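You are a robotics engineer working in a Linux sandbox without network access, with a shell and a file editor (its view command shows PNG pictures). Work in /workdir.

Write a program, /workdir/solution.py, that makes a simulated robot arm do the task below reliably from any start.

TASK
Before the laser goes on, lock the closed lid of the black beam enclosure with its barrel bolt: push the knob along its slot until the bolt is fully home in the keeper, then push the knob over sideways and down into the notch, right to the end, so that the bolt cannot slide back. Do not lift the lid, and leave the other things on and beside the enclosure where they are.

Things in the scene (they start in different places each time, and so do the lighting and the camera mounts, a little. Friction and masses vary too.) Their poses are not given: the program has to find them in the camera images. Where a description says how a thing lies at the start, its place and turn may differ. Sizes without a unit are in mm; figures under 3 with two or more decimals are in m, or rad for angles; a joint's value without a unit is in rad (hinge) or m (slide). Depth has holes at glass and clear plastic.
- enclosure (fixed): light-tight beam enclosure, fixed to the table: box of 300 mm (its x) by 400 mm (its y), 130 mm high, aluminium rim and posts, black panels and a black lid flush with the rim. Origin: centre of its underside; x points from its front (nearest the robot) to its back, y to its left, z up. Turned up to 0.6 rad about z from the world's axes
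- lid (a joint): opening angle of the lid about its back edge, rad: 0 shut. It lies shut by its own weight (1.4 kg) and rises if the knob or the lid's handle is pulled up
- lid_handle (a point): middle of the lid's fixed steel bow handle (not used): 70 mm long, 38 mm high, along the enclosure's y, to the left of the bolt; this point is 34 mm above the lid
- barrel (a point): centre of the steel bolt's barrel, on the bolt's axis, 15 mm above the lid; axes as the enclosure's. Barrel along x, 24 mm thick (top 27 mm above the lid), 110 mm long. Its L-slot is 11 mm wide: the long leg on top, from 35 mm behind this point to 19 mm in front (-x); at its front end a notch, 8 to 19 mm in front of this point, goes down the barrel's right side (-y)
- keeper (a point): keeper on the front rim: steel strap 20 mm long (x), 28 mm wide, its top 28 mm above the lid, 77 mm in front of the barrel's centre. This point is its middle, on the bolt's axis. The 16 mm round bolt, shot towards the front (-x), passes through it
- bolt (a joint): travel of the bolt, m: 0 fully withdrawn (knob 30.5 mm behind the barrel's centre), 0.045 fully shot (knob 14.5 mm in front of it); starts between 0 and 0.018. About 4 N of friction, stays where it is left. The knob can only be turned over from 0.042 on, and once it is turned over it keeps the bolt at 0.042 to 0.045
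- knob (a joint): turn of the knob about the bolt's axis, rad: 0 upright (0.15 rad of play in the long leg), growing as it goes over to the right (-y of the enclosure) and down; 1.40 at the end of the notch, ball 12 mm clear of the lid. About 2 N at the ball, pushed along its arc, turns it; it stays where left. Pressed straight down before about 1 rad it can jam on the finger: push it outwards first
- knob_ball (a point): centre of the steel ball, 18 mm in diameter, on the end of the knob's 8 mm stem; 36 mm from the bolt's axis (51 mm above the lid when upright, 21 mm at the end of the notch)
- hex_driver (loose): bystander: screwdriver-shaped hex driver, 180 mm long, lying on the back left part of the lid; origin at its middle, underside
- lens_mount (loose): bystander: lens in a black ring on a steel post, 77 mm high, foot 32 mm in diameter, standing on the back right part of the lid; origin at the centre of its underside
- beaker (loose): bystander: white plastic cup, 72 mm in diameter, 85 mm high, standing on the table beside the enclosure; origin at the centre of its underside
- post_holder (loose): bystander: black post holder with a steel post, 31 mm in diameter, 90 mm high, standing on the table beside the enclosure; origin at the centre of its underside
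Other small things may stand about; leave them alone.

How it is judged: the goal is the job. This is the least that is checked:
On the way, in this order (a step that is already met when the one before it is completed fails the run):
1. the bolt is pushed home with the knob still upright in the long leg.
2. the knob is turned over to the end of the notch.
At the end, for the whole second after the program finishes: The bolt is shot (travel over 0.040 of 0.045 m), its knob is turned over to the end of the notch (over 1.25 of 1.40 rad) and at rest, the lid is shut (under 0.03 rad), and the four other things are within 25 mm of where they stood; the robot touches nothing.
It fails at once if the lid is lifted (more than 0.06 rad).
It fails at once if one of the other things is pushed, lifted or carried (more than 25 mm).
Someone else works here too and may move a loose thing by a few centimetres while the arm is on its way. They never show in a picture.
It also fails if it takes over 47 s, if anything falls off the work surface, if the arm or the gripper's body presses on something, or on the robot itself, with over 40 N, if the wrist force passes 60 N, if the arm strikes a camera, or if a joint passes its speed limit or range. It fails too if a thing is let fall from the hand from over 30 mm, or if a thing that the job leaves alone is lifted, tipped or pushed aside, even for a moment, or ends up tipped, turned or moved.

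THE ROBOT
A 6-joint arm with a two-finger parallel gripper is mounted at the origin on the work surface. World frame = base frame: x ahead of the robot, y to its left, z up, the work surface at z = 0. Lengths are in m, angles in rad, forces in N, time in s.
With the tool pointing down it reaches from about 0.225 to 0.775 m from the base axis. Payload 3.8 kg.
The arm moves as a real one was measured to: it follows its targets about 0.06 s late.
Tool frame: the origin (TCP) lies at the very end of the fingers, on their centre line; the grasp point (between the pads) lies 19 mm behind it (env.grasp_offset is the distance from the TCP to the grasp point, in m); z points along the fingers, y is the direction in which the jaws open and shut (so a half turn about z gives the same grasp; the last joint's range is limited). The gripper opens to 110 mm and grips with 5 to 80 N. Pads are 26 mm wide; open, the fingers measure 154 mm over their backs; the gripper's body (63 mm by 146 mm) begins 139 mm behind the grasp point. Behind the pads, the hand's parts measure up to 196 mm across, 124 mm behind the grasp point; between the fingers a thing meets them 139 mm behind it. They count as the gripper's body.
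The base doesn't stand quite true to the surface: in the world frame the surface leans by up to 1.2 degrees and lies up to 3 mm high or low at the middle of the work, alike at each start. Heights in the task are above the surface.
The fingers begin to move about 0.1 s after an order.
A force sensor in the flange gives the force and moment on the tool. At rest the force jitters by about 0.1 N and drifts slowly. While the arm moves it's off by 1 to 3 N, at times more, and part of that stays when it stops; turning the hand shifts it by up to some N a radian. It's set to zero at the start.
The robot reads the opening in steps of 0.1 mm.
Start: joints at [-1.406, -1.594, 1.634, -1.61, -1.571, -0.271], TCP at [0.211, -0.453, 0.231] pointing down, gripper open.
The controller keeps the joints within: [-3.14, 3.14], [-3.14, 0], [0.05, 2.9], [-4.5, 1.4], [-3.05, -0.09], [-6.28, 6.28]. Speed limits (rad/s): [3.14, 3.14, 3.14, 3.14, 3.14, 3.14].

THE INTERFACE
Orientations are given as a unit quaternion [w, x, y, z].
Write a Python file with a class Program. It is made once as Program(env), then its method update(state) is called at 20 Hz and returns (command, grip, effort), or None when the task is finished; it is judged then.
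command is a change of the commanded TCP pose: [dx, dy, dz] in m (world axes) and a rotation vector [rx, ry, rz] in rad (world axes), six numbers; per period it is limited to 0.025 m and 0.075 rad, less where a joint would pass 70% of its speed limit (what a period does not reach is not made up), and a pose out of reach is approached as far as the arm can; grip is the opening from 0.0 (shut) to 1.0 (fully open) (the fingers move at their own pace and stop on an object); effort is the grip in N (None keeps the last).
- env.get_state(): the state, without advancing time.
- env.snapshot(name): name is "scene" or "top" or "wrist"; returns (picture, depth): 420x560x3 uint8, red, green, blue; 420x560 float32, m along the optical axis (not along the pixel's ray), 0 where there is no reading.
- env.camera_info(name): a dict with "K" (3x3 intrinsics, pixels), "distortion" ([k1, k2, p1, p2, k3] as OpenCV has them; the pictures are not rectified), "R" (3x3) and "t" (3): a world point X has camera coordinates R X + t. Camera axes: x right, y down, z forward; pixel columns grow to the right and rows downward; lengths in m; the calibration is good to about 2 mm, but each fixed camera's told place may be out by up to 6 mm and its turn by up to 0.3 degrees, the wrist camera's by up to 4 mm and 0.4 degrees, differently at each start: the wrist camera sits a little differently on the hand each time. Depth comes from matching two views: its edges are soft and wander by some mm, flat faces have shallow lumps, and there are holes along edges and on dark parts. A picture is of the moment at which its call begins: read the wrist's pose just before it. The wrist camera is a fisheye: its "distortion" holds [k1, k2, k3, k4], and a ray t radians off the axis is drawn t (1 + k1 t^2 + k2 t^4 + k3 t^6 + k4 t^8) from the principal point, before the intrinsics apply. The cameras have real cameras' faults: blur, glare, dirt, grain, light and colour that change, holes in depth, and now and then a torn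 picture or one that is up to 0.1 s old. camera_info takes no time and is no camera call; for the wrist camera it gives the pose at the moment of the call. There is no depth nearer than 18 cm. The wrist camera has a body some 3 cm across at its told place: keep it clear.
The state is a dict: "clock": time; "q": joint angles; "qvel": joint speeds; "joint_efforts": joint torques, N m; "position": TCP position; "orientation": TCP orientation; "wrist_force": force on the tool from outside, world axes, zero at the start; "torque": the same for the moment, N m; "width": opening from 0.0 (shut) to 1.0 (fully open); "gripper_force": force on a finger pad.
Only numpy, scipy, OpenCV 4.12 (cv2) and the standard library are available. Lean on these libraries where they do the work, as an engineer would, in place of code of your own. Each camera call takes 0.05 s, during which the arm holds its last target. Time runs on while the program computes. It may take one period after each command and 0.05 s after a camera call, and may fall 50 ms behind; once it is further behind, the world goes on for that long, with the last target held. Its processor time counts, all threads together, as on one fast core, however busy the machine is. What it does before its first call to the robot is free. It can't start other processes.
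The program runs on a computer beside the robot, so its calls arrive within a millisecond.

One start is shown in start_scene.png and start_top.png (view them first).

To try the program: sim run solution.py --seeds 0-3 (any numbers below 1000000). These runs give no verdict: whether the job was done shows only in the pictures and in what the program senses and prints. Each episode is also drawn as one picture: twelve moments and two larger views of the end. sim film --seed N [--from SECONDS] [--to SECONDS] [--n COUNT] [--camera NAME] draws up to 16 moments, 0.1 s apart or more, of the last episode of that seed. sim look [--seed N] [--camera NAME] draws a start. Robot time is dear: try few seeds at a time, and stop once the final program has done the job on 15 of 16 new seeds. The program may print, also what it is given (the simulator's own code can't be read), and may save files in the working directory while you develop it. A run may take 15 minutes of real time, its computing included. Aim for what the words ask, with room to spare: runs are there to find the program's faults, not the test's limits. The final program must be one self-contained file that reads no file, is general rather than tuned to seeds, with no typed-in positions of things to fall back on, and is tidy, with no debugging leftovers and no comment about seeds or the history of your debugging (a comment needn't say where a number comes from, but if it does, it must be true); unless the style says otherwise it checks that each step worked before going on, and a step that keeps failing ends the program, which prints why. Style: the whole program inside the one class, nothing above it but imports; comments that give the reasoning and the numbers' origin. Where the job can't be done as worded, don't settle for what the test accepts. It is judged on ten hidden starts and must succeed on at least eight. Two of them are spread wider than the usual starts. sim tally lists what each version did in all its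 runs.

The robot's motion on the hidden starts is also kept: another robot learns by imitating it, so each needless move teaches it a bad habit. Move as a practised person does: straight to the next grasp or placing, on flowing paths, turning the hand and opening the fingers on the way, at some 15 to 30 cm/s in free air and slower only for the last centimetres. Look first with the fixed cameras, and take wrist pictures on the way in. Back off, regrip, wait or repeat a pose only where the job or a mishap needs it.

View /workdir/start_scene.png

View /workdir/start_top.png

```bash
cd /workdir; ls -la; sim --help; nproc; python3 -c "import cv2, scipy, numpy; print(cv2.__version__, scipy.__version__, numpy.__version__)"; python3 -c "import matplotlib"
```

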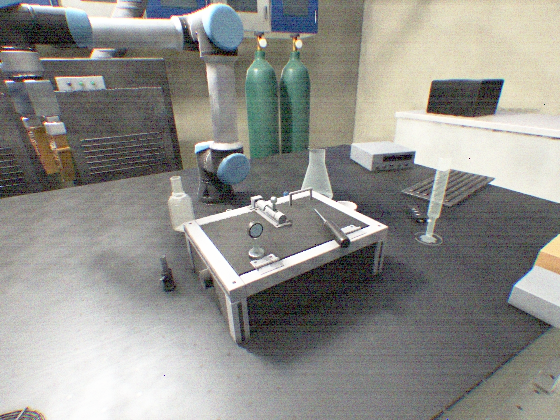

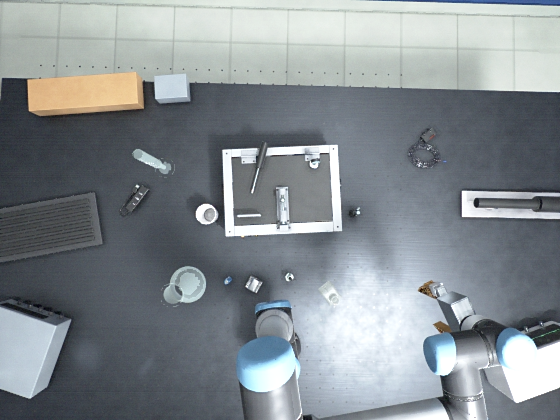

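```text
total 828
drwxr-xr-x  3 agent agent   4096 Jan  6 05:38 .
drwxr-xr-x 23 root  root    4096 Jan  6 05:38 ..
drwxr-xr-x  2 agent agent   4096 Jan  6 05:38 pics
-rw-r--r--  1 agent agent 495558 Jan  1  1970 start_scene.png
-rw-r--r--  1 agent agent 337147 Jan  1  1970 start_top.png
usage: sim [-h] {run,look,film,tally} ...

positional arguments:
  {run,look,film,tally}

options:
  -h, --help            show this help message and exit
4
4.12.0 1.16.1 2.3.5
Traceback (most recent call last):
  File "<string>", line 1, in <module>
    import matplotlib
ModuleNotFoundError: No module named 'matplotlib'
```

```bash
cd /workdir; for c in run look film tally; do sim $c --help; done; ls pics; sim tally
```

```text
usage: sim run [-h] [--seeds SEEDS] [--film] program

positional arguments:
  program

options:
  -h, --help     show this help message and exit
  --seeds SEEDS
  --film
usage: sim look [-h] [--seed SEED] [--camera CAMERA]

options:
  -h, --help       show this help message and exit
  --seed SEED
  --camera CAMERA
usage: sim film [-h] [--seed SEED] [--from START] [--to STOP] [--n N]
                [--camera CAMERA]

options:
  -h, --help       show this help message and exit
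  --seed SEED
  --from START
  --to STOP
  --n N
  --camera CAMERA
usage: sim tally [-h] [program]

positional arguments:
  program

options:
  -h, --help  show this help message and exit
no runs yet
```

```bash
cd /workdir; mkdir -p dev data; cat > dev/cap.py <<'E'
import numpy as np, pickle, time, os
class Program:
    def __init__(s, env):
        s.env=env
    def update(s, st):
        d={'state':st}
        for n in ('top','scene','wrist'):
            i=s.env.camera_info(n); d[n]=(i,)+tuple(s.env.snapshot(n))
        k=len([f for f in os.listdir('/workdir/data') if f.startswith('s')])
        pickle.dump(d,open('/workdir/data/s%d.pkl'%k,'wb'))
        if k==0:
            print(st, s.env.grasp_offset, [a for a in dir(s.env) if a[0]!='_'])
            for n in ('top','scene','wrist'): print(n,d[n][0])
        return None
E
sim run dev/cap.py --seeds 0-7; ls data pics
```

```text
seed 0: ran (1.45 s)
  peaks (forces smoothed over 0.04 s; joint_speed as a share of its limit): {'wrist_N': 0.03, 'joint_speed': 0.0}
seed 1: ran (1.45 s)
  peaks (forces smoothed over 0.04 s; joint_speed as a share of its limit): {'wrist_N': 0.03, 'joint_speed': 0.0}
  printed:
    {'clock': 0.0, 'q': array([-1.406304, -1.594296,  1.6338  , -1.610304, -1.5708  , -0.271296]), 'qvel': array([-3.32742167e-04,  3.59224034e-04, -8.34598343e-04,  2.42571351e-05,
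            7.66145849e-04,  5.59813480e-04]), 'joint_efforts': array([-3.88102837e-01, -2.30102763e+01, -2.45716058e+01, -2.86827922e+00,
           -4.38551168e-03,  3.16733418e-02]), 'position': array([ 0.21107056, -0.45326419,  0.23110148]), 'orientation': array([-1.38637251e-07,  5.37528985e-01,  8.43245273e-01, -2.59364562e-06]), 'wrist_force': array([0., 0., 0.]), 'torque': array([0.01301661, 0.00867724, 0.0049048 ]), 'gripper_force': 0.0, 'width': 1.0002352941176471} 0.0189 ['PlanningError', 'camera_info', 'get_state', 'grasp_offset', 'snapshot']
    top {'K': array([[334.5125,   0.    , 280.725 ],
           [  0.    , 334.5125, 208.45  ],
           [  0.    ,   0.    ,   1.    ]]), 'distortion': array([0., 0., 0., 0., 0.]), 'R': array([[-0.02005084, -0.99971529, -0.01293465],
           [-0.99523445,  0.02119244, -0.09518015],
           [ 0.09542717,  0.01096457, -0.99537603]]), 't': array([0.03227402, 0.52892609, 1.23799434])}
    scene {'K': array([[286.96111111,   0.        , 279.5       ],
           [  0.        , 286.96111111, 209.5       ],
           [  0.        ,   0.        ,   1.        ]]), 'distortion': array([-0.0058,  0.0002,  0.    ,  0.    ,  0.    ]), 'R': array([[ 0.49057676,  0.87109287,  0.0230578 ],
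           [ 0.40244553, -0.20301843, -0.89264837],
           [-0.77289847,  0.44719205, -0.45016355]]), 't': array([-0.27876629, -0.0986644 ,  1.19885451])}
    wrist {'K': array([[262.8535,   0.    , 284.554 ],
           [  0.    , 262.9515, 215.709 ],
           [  0.    ,   0.    ,   1.    ]]), 'distortion': array([-0.02517,  0.00395, -0.00415,  0.00069]), 'R': array([[-9.06586130e-01, -4.22020839e-01, -8.25852782e-06],
           [-4.09974016e-01,  8.80702476e-01,  2.37243449e-01],
           [-1.00114406e-01,  2.15085007e-01, -9.71450228e-01]]), 't': array([0.0027738 , 0.45560724, 0.57606989])}
seed 2: ran (1.45 s)
  peaks (forces smoothed over 0.04 s; joint_speed as a share of its limit): {'wrist_N': 0.03, 'joint_speed': 0.0}
seed 3: ran (1.45 s)
  peaks (forces smoothed over 0.04 s; joint_speed as a share of its limit): {'wrist_N': 0.03, 'joint_speed': 0.0}
seed 4: ran (1.45 s)
  peaks (forces smoothed over 0.04 s; joint_speed as a share of its limit): {'wrist_N': 0.03, 'joint_speed': 0.0}
seed 5: ran (1.45 s)
  peaks (forces smoothed over 0.04 s; joint_speed as a share of its limit): {'wrist_N': 0.03, 'joint_speed': 0.0}
seed 6: ran (1.45 s)
  peaks (forces smoothed over 0.04 s; joint_speed as a share of its limit): {'wrist_N': 0.03, 'joint_speed': 0.0}
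seed 7: ran (1.45 s)
  peaks (forces smoothed over 0.04 s; joint_speed as a share of its limit): {'wrist_N': 0.03, 'joint_speed': 0.0}
8 run
data:
s0.pkl
s1.pkl
s2.pkl
s3.pkl
s4.pkl
s5.pkl
s6.pkl
s7.pkl

pics:
```

```bash
cd /workdir; cat > dev/v.py <<'E'
import pickle,cv2,numpy as np
D=[pickle.load(open(f'data/s{k}.pkl','rb')) for k in range(8)]
def grid(ims,c): return np.vstack([np.hstack(ims[i:i+c]) for i in range(0,len(ims),c)])
cv2.imwrite('pics/tops.png',grid([d['top'][1][...,::-1] for d in D[:6]],3))
cv2.imwrite('pics/scenes.png',grid([d['scene'][1][...,::-1] for d in D[:6]],3))
def hm(d,n):
    i,im,z=d[n];v,u=np.mgrid[:420,:560];K=i['K']
    P=np.dstack([(u-K[0,2])/K[0,0]*z,(v-K[1,2])/K[1,1]*z,z]);W=(P-i['t'])@i['R']
    h=cv2.applyColorMap(np.clip(W[...,2]/0.3*255,0,255).astype('uint8'),cv2.COLORMAP_TURBO);h[z==0]=0;return h
cv2.imwrite('pics/h.png',grid([hm(d,'top') for d in D[:3]]+[hm(d,'scene') for d in D[:3]],3))
cv2.imwrite('pics/w.png',cv2.resize(D[0]['wrist'][1][...,::-1],None,fx=2,fy=2))
from scipy.spatial.transform import Rotation as Ro
for d in D:
    s=d['state'];R=Ro.from_quat(np.roll(s['orientation'],-1)).as_matrix();i=d['wrist'][0]
    print(R.T@(-i['R'].T@i['t']-s['position']), (R.T@i['R'].T).round(3).tolist(), -d['top'][0]['R'].T@d['top'][0]['t'])
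print(R)
E
python3 dev/v.py
```

View /workdir/pics/tops.png

View /workdir/pics/scenes.png

View /workdir/pics/h.png

View /workdir/pics/w.png

```text
[-0.07927024  0.00269324 -0.22043174] [[0.0, 0.971, 0.237], [-1.0, 0.0, 0.0], [0.0, -0.237, 0.971]] [0.40891429 0.00748151 1.2830306 ]
[-0.07927627  0.00268606 -0.22043284] [[0.0, 0.971, 0.237], [-1.0, 0.0, 0.0], [0.0, -0.237, 0.971]] [ 0.42664234 -0.00287491  1.2620497 ]
[-0.07926941  0.0026945  -0.22043903] [[0.0, 0.971, 0.237], [-1.0, 0.0, 0.0], [0.0, -0.237, 0.971]] [0.42028605 0.02438072 1.28863447]
[-0.07926962  0.00268434 -0.22043116] [[0.0, 0.971, 0.237], [-1.0, 0.0, 0.0], [0.0, -0.237, 0.971]] [0.43330634 0.00757329 1.28950962]
[-0.07927233  0.00268526 -0.22043404] [[0.0, 0.971, 0.237], [-1.0, 0.0, 0.0], [0.0, -0.237, 0.971]] [ 0.40993522 -0.0056556   1.28629554]
[-0.07926895  0.00268753 -0.2204222 ] [[0.0, 0.971, 0.237], [-1.0, 0.0, 0.0], [0.0, -0.237, 0.971]] [0.41896079 0.01941534 1.27432019]
[-0.07927139  0.00269424 -0.22043145] [[0.0, 0.971, 0.237], [-1.0, 0.0, 0.0], [0.0, -0.237, 0.971]] [ 0.40588009 -0.00178056  1.26691783]
[-0.07927423  0.00269423 -0.22042539] [[0.0, 0.971, 0.237], [-1.0, 0.0, 0.0], [0.0, -0.237, 0.971]] [ 0.44610186 -0.00660733  1.27674846]
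[[-4.22114302e-01  9.06542617e-01 -1.28951308e-05]
 [ 9.06542617e-01  4.22114302e-01 -1.80281535e-05]
 [-1.09000703e-05 -1.92999270e-05 -1.00000000e+00]]
```

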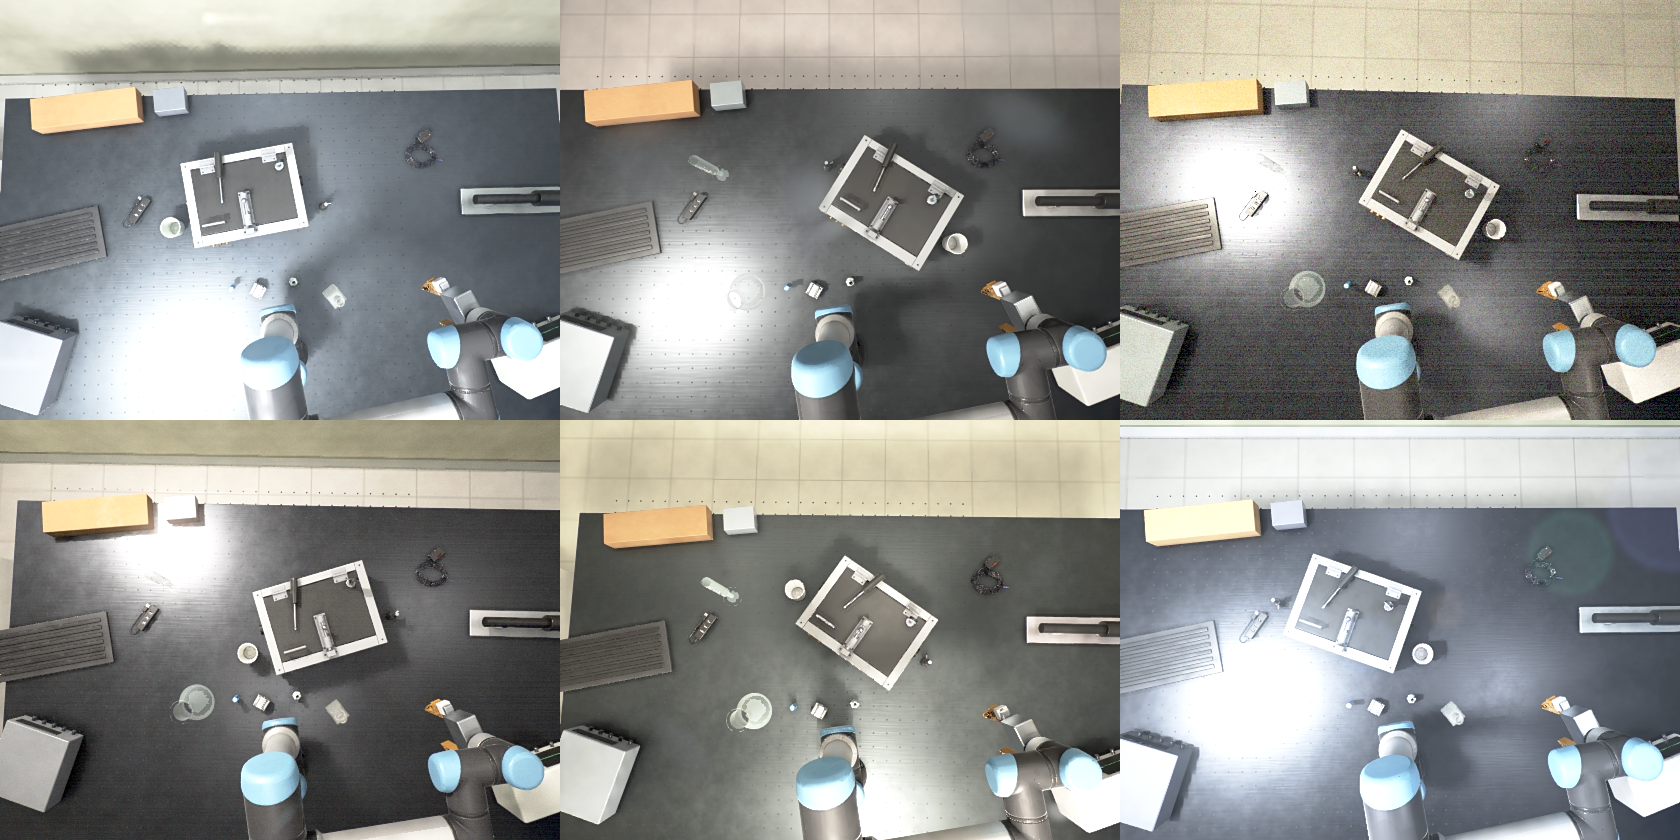

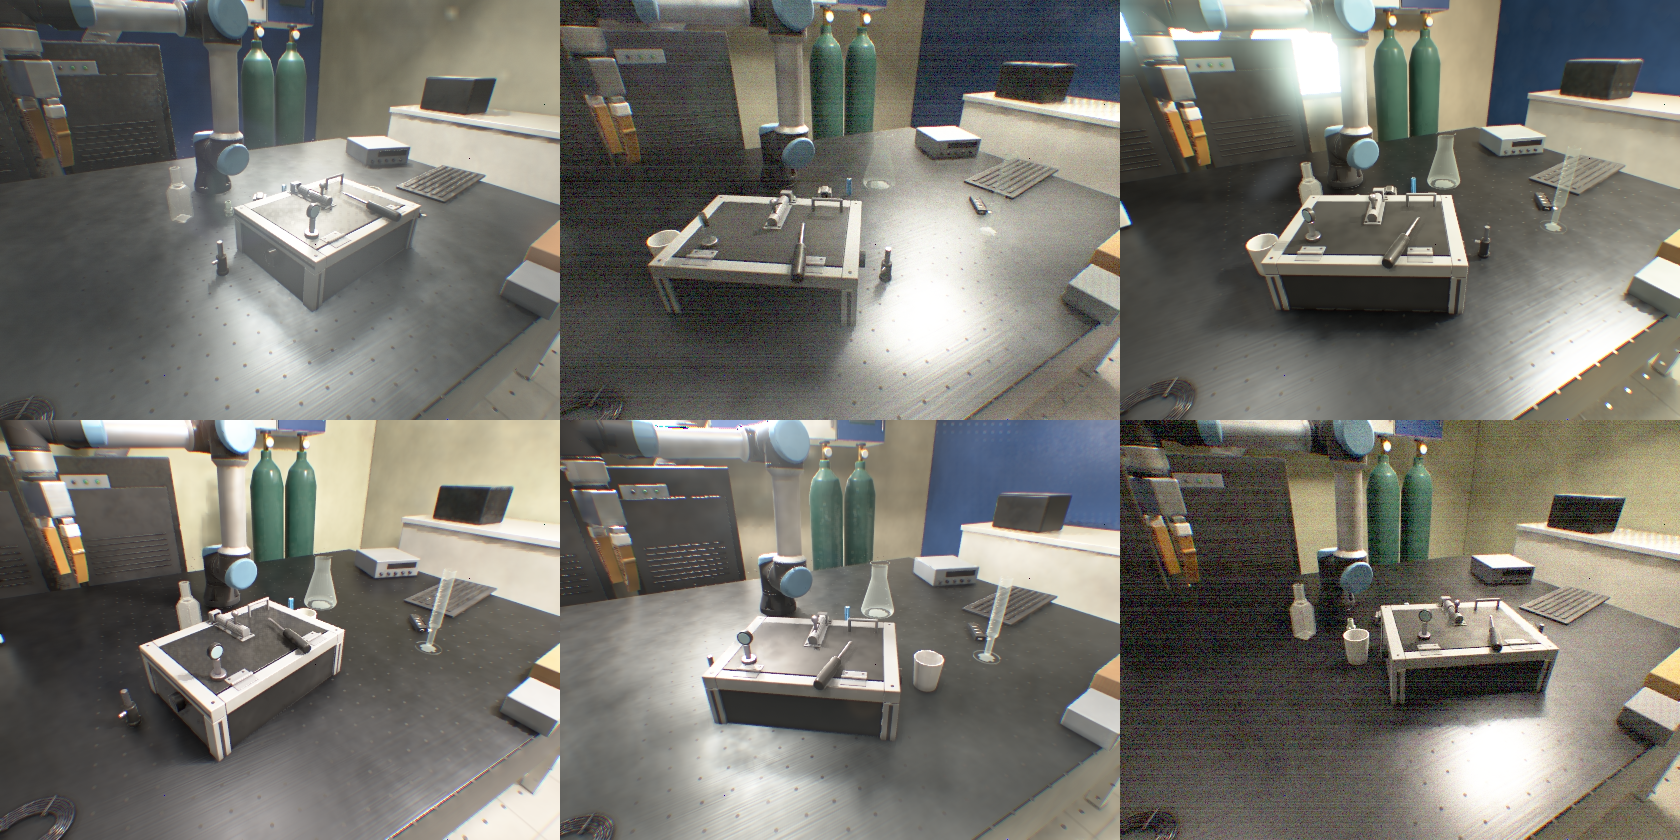

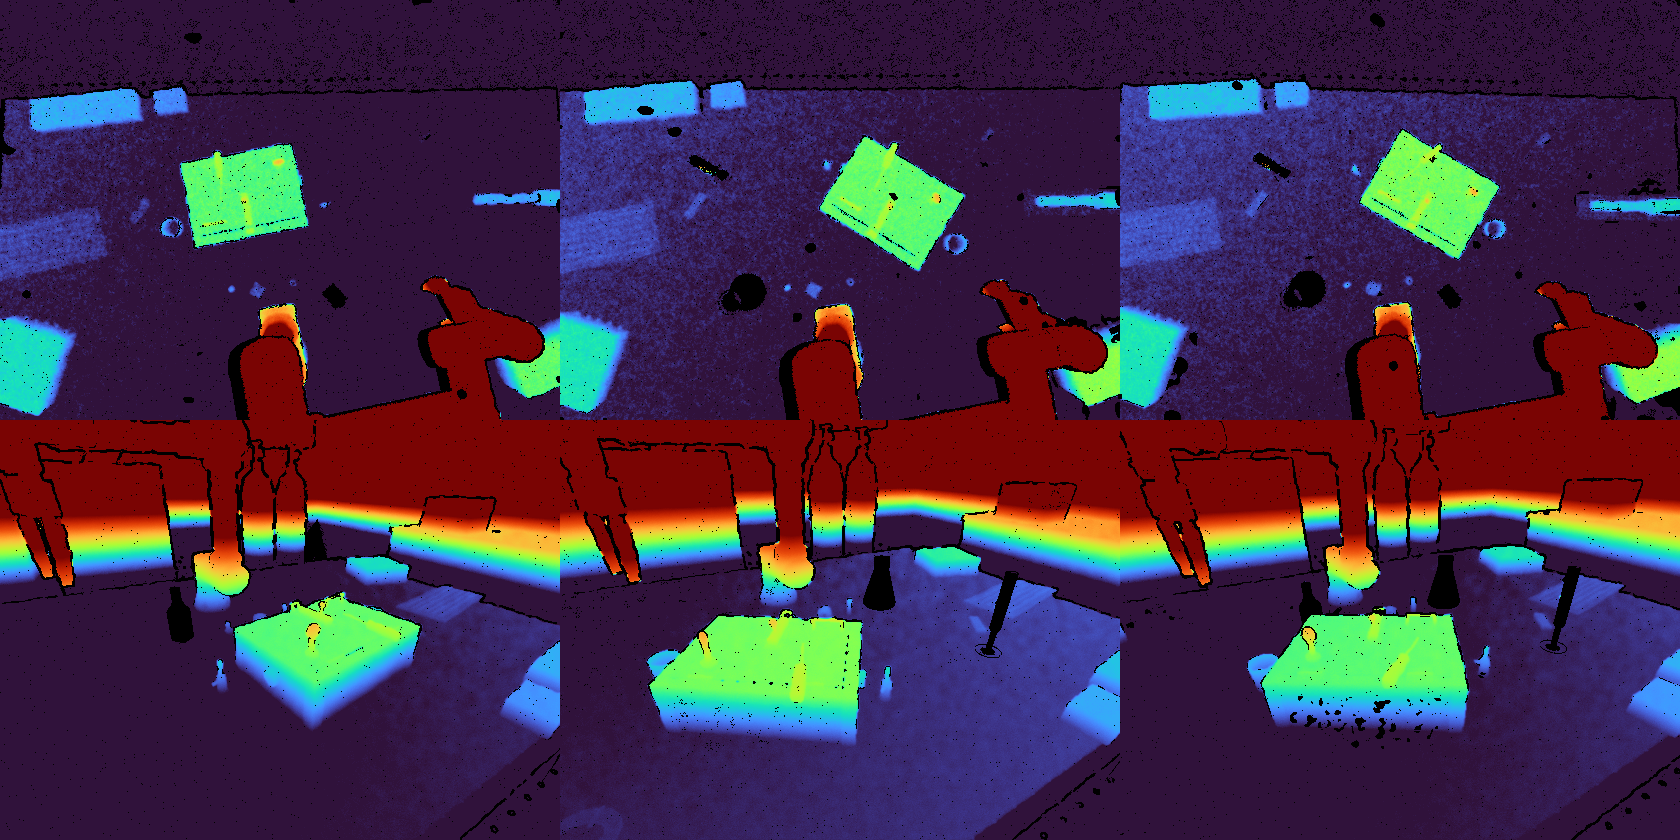

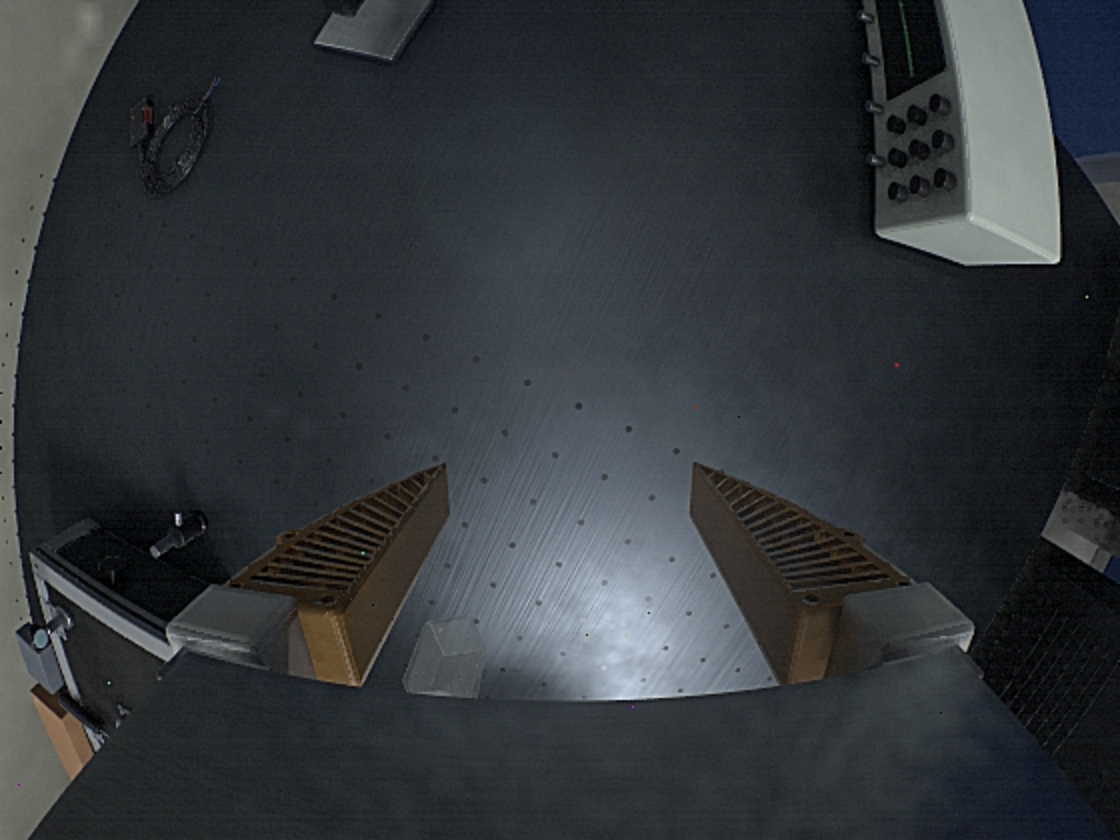

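```bash
cd /workdir; cat > dev/top.py <<'E'
import pickle,cv2,numpy as np
D=[pickle.load(open(f'data/s{k}.pkl','rb')) for k in range(8)]
def grid(ims,c): return np.vstack([np.hstack(ims[i:i+c]) for i in range(0,len(ims),c)])
out=[];o2=[]
for d in D:
    i,im,z=d['top'];v,u=np.mgrid[:420,:560];K=i['K']
    P=np.dstack([(u-K[0,2])/K[0,0]*z,(v-K[1,2])/K[1,1]*z,z]);W=(P-i['t'])@i['R']
    ok=(z>0)&(abs(W[...,2])<0.03)&(W[...,0]>0.1)&(W[...,0]<0.8)&(abs(W[...,1])<0.5)
    p=W[ok];A=np.c_[p[:,:2],np.ones(len(p))];k=np.ones(len(p),bool)
    for _ in range(4):
        c=np.linalg.lstsq(A[k],p[k,2],rcond=None)[0];r=p[:,2]-A@c;k=abs(r)<2.5*r[k].std()
    h=W[...,2]-W[...,:2]@c[:2]-c[2]
    m=((z>0)&(h>0.11)&(h<0.22)).astype('uint8');m=cv2.morphologyEx(m,cv2.MORPH_CLOSE,np.ones((3,3)));m=cv2.morphologyEx(m,cv2.MORPH_OPEN,np.ones((9,9)))
    n,l=cv2.connectedComponents(m)
    for j in range(1,n):
        q=(l==j)&(abs(h-0.13)<0.012)&(z>0)
        if q.sum()<3000: continue
        (cx,cy),(a,b),an=cv2.minAreaRect((W[q][:,:2]*1000).astype('float32'))
        if a>b:a,b,an=b,a,an+90
        an=(an+90)%180-90
        if abs(a-300)>30 or abs(b-400)>30: continue
        print(c.round(4),r[k].std().round(4),np.round([cx,cy,a,b,an],1),np.median(h[q]))
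        an=np.radians(an);X,Y=np.meshgrid(np.arange(170,-170,-1),np.arange(220,-220,-1),indexing='ij')
        wx=(cx+X*np.cos(an)-Y*np.sin(an))/1000;wy=(cy+X*np.sin(an)+Y*np.cos(an))/1000
        Q=np.dstack([wx,wy,c[0]*wx+c[1]*wy+c[2]+0.14])@i['R'].T+i['t'];uv=(Q[...,:2]/Q[...,2:]*K[0,0]+K[:2,2]).astype('float32')
        out.append(cv2.remap(im[...,::-1].copy(),uv,None,cv2.INTER_CUBIC))
        o2.append(cv2.applyColorMap(np.clip((cv2.remap(h.astype('float32'),uv,None,0)-0.12)/0.07*255,0,255).astype('uint8'),cv2.COLORMAP_TURBO))
cv2.imwrite('pics/r.png',grid(out+o2,4))
E
python3 dev/top.py
```

View /workdir/pics/r.png

```text
[ 0.0089  0.0159 -0.0139] 0.0041 [575.5 150.4 300.6 401.9   9.8] 0.1305586559888208
[ 0.0099  0.0112 -0.0046] 0.0039 [ 547.4 -167.5  301.   397.5  -32.4] 0.12970740809864986
[ 0.0128  0.0109 -0.0032] 0.0041 [581.1 -91.1 300.7 398.8 -29.5] 0.13047199666198542
[ 0.0107  0.0069 -0.0032] 0.004 [ 549.9 -100.5  300.9  399.3   17.6] 0.12962506438779087
[ 0.0095  0.0099 -0.0136] 0.0042 [553.6 -65.3 301.5 401.3 -35.2] 0.13018794251421473
[ 0.0108  0.0111 -0.0097] 0.004 [571.7 174.9 299.9 401.7 -20.4] 0.12958803523614643
[ 0.0144  0.01   -0.0076] 0.004 [ 5.774e+02  1.252e+02  3.009e+02  3.973e+02 -1.000e-01] 0.1297465626447959
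[ 0.0121  0.0049 -0.0016] 0.0041 [ 571.1 -149.6  298.4  396.2   -0.9] 0.12941850457706847
```

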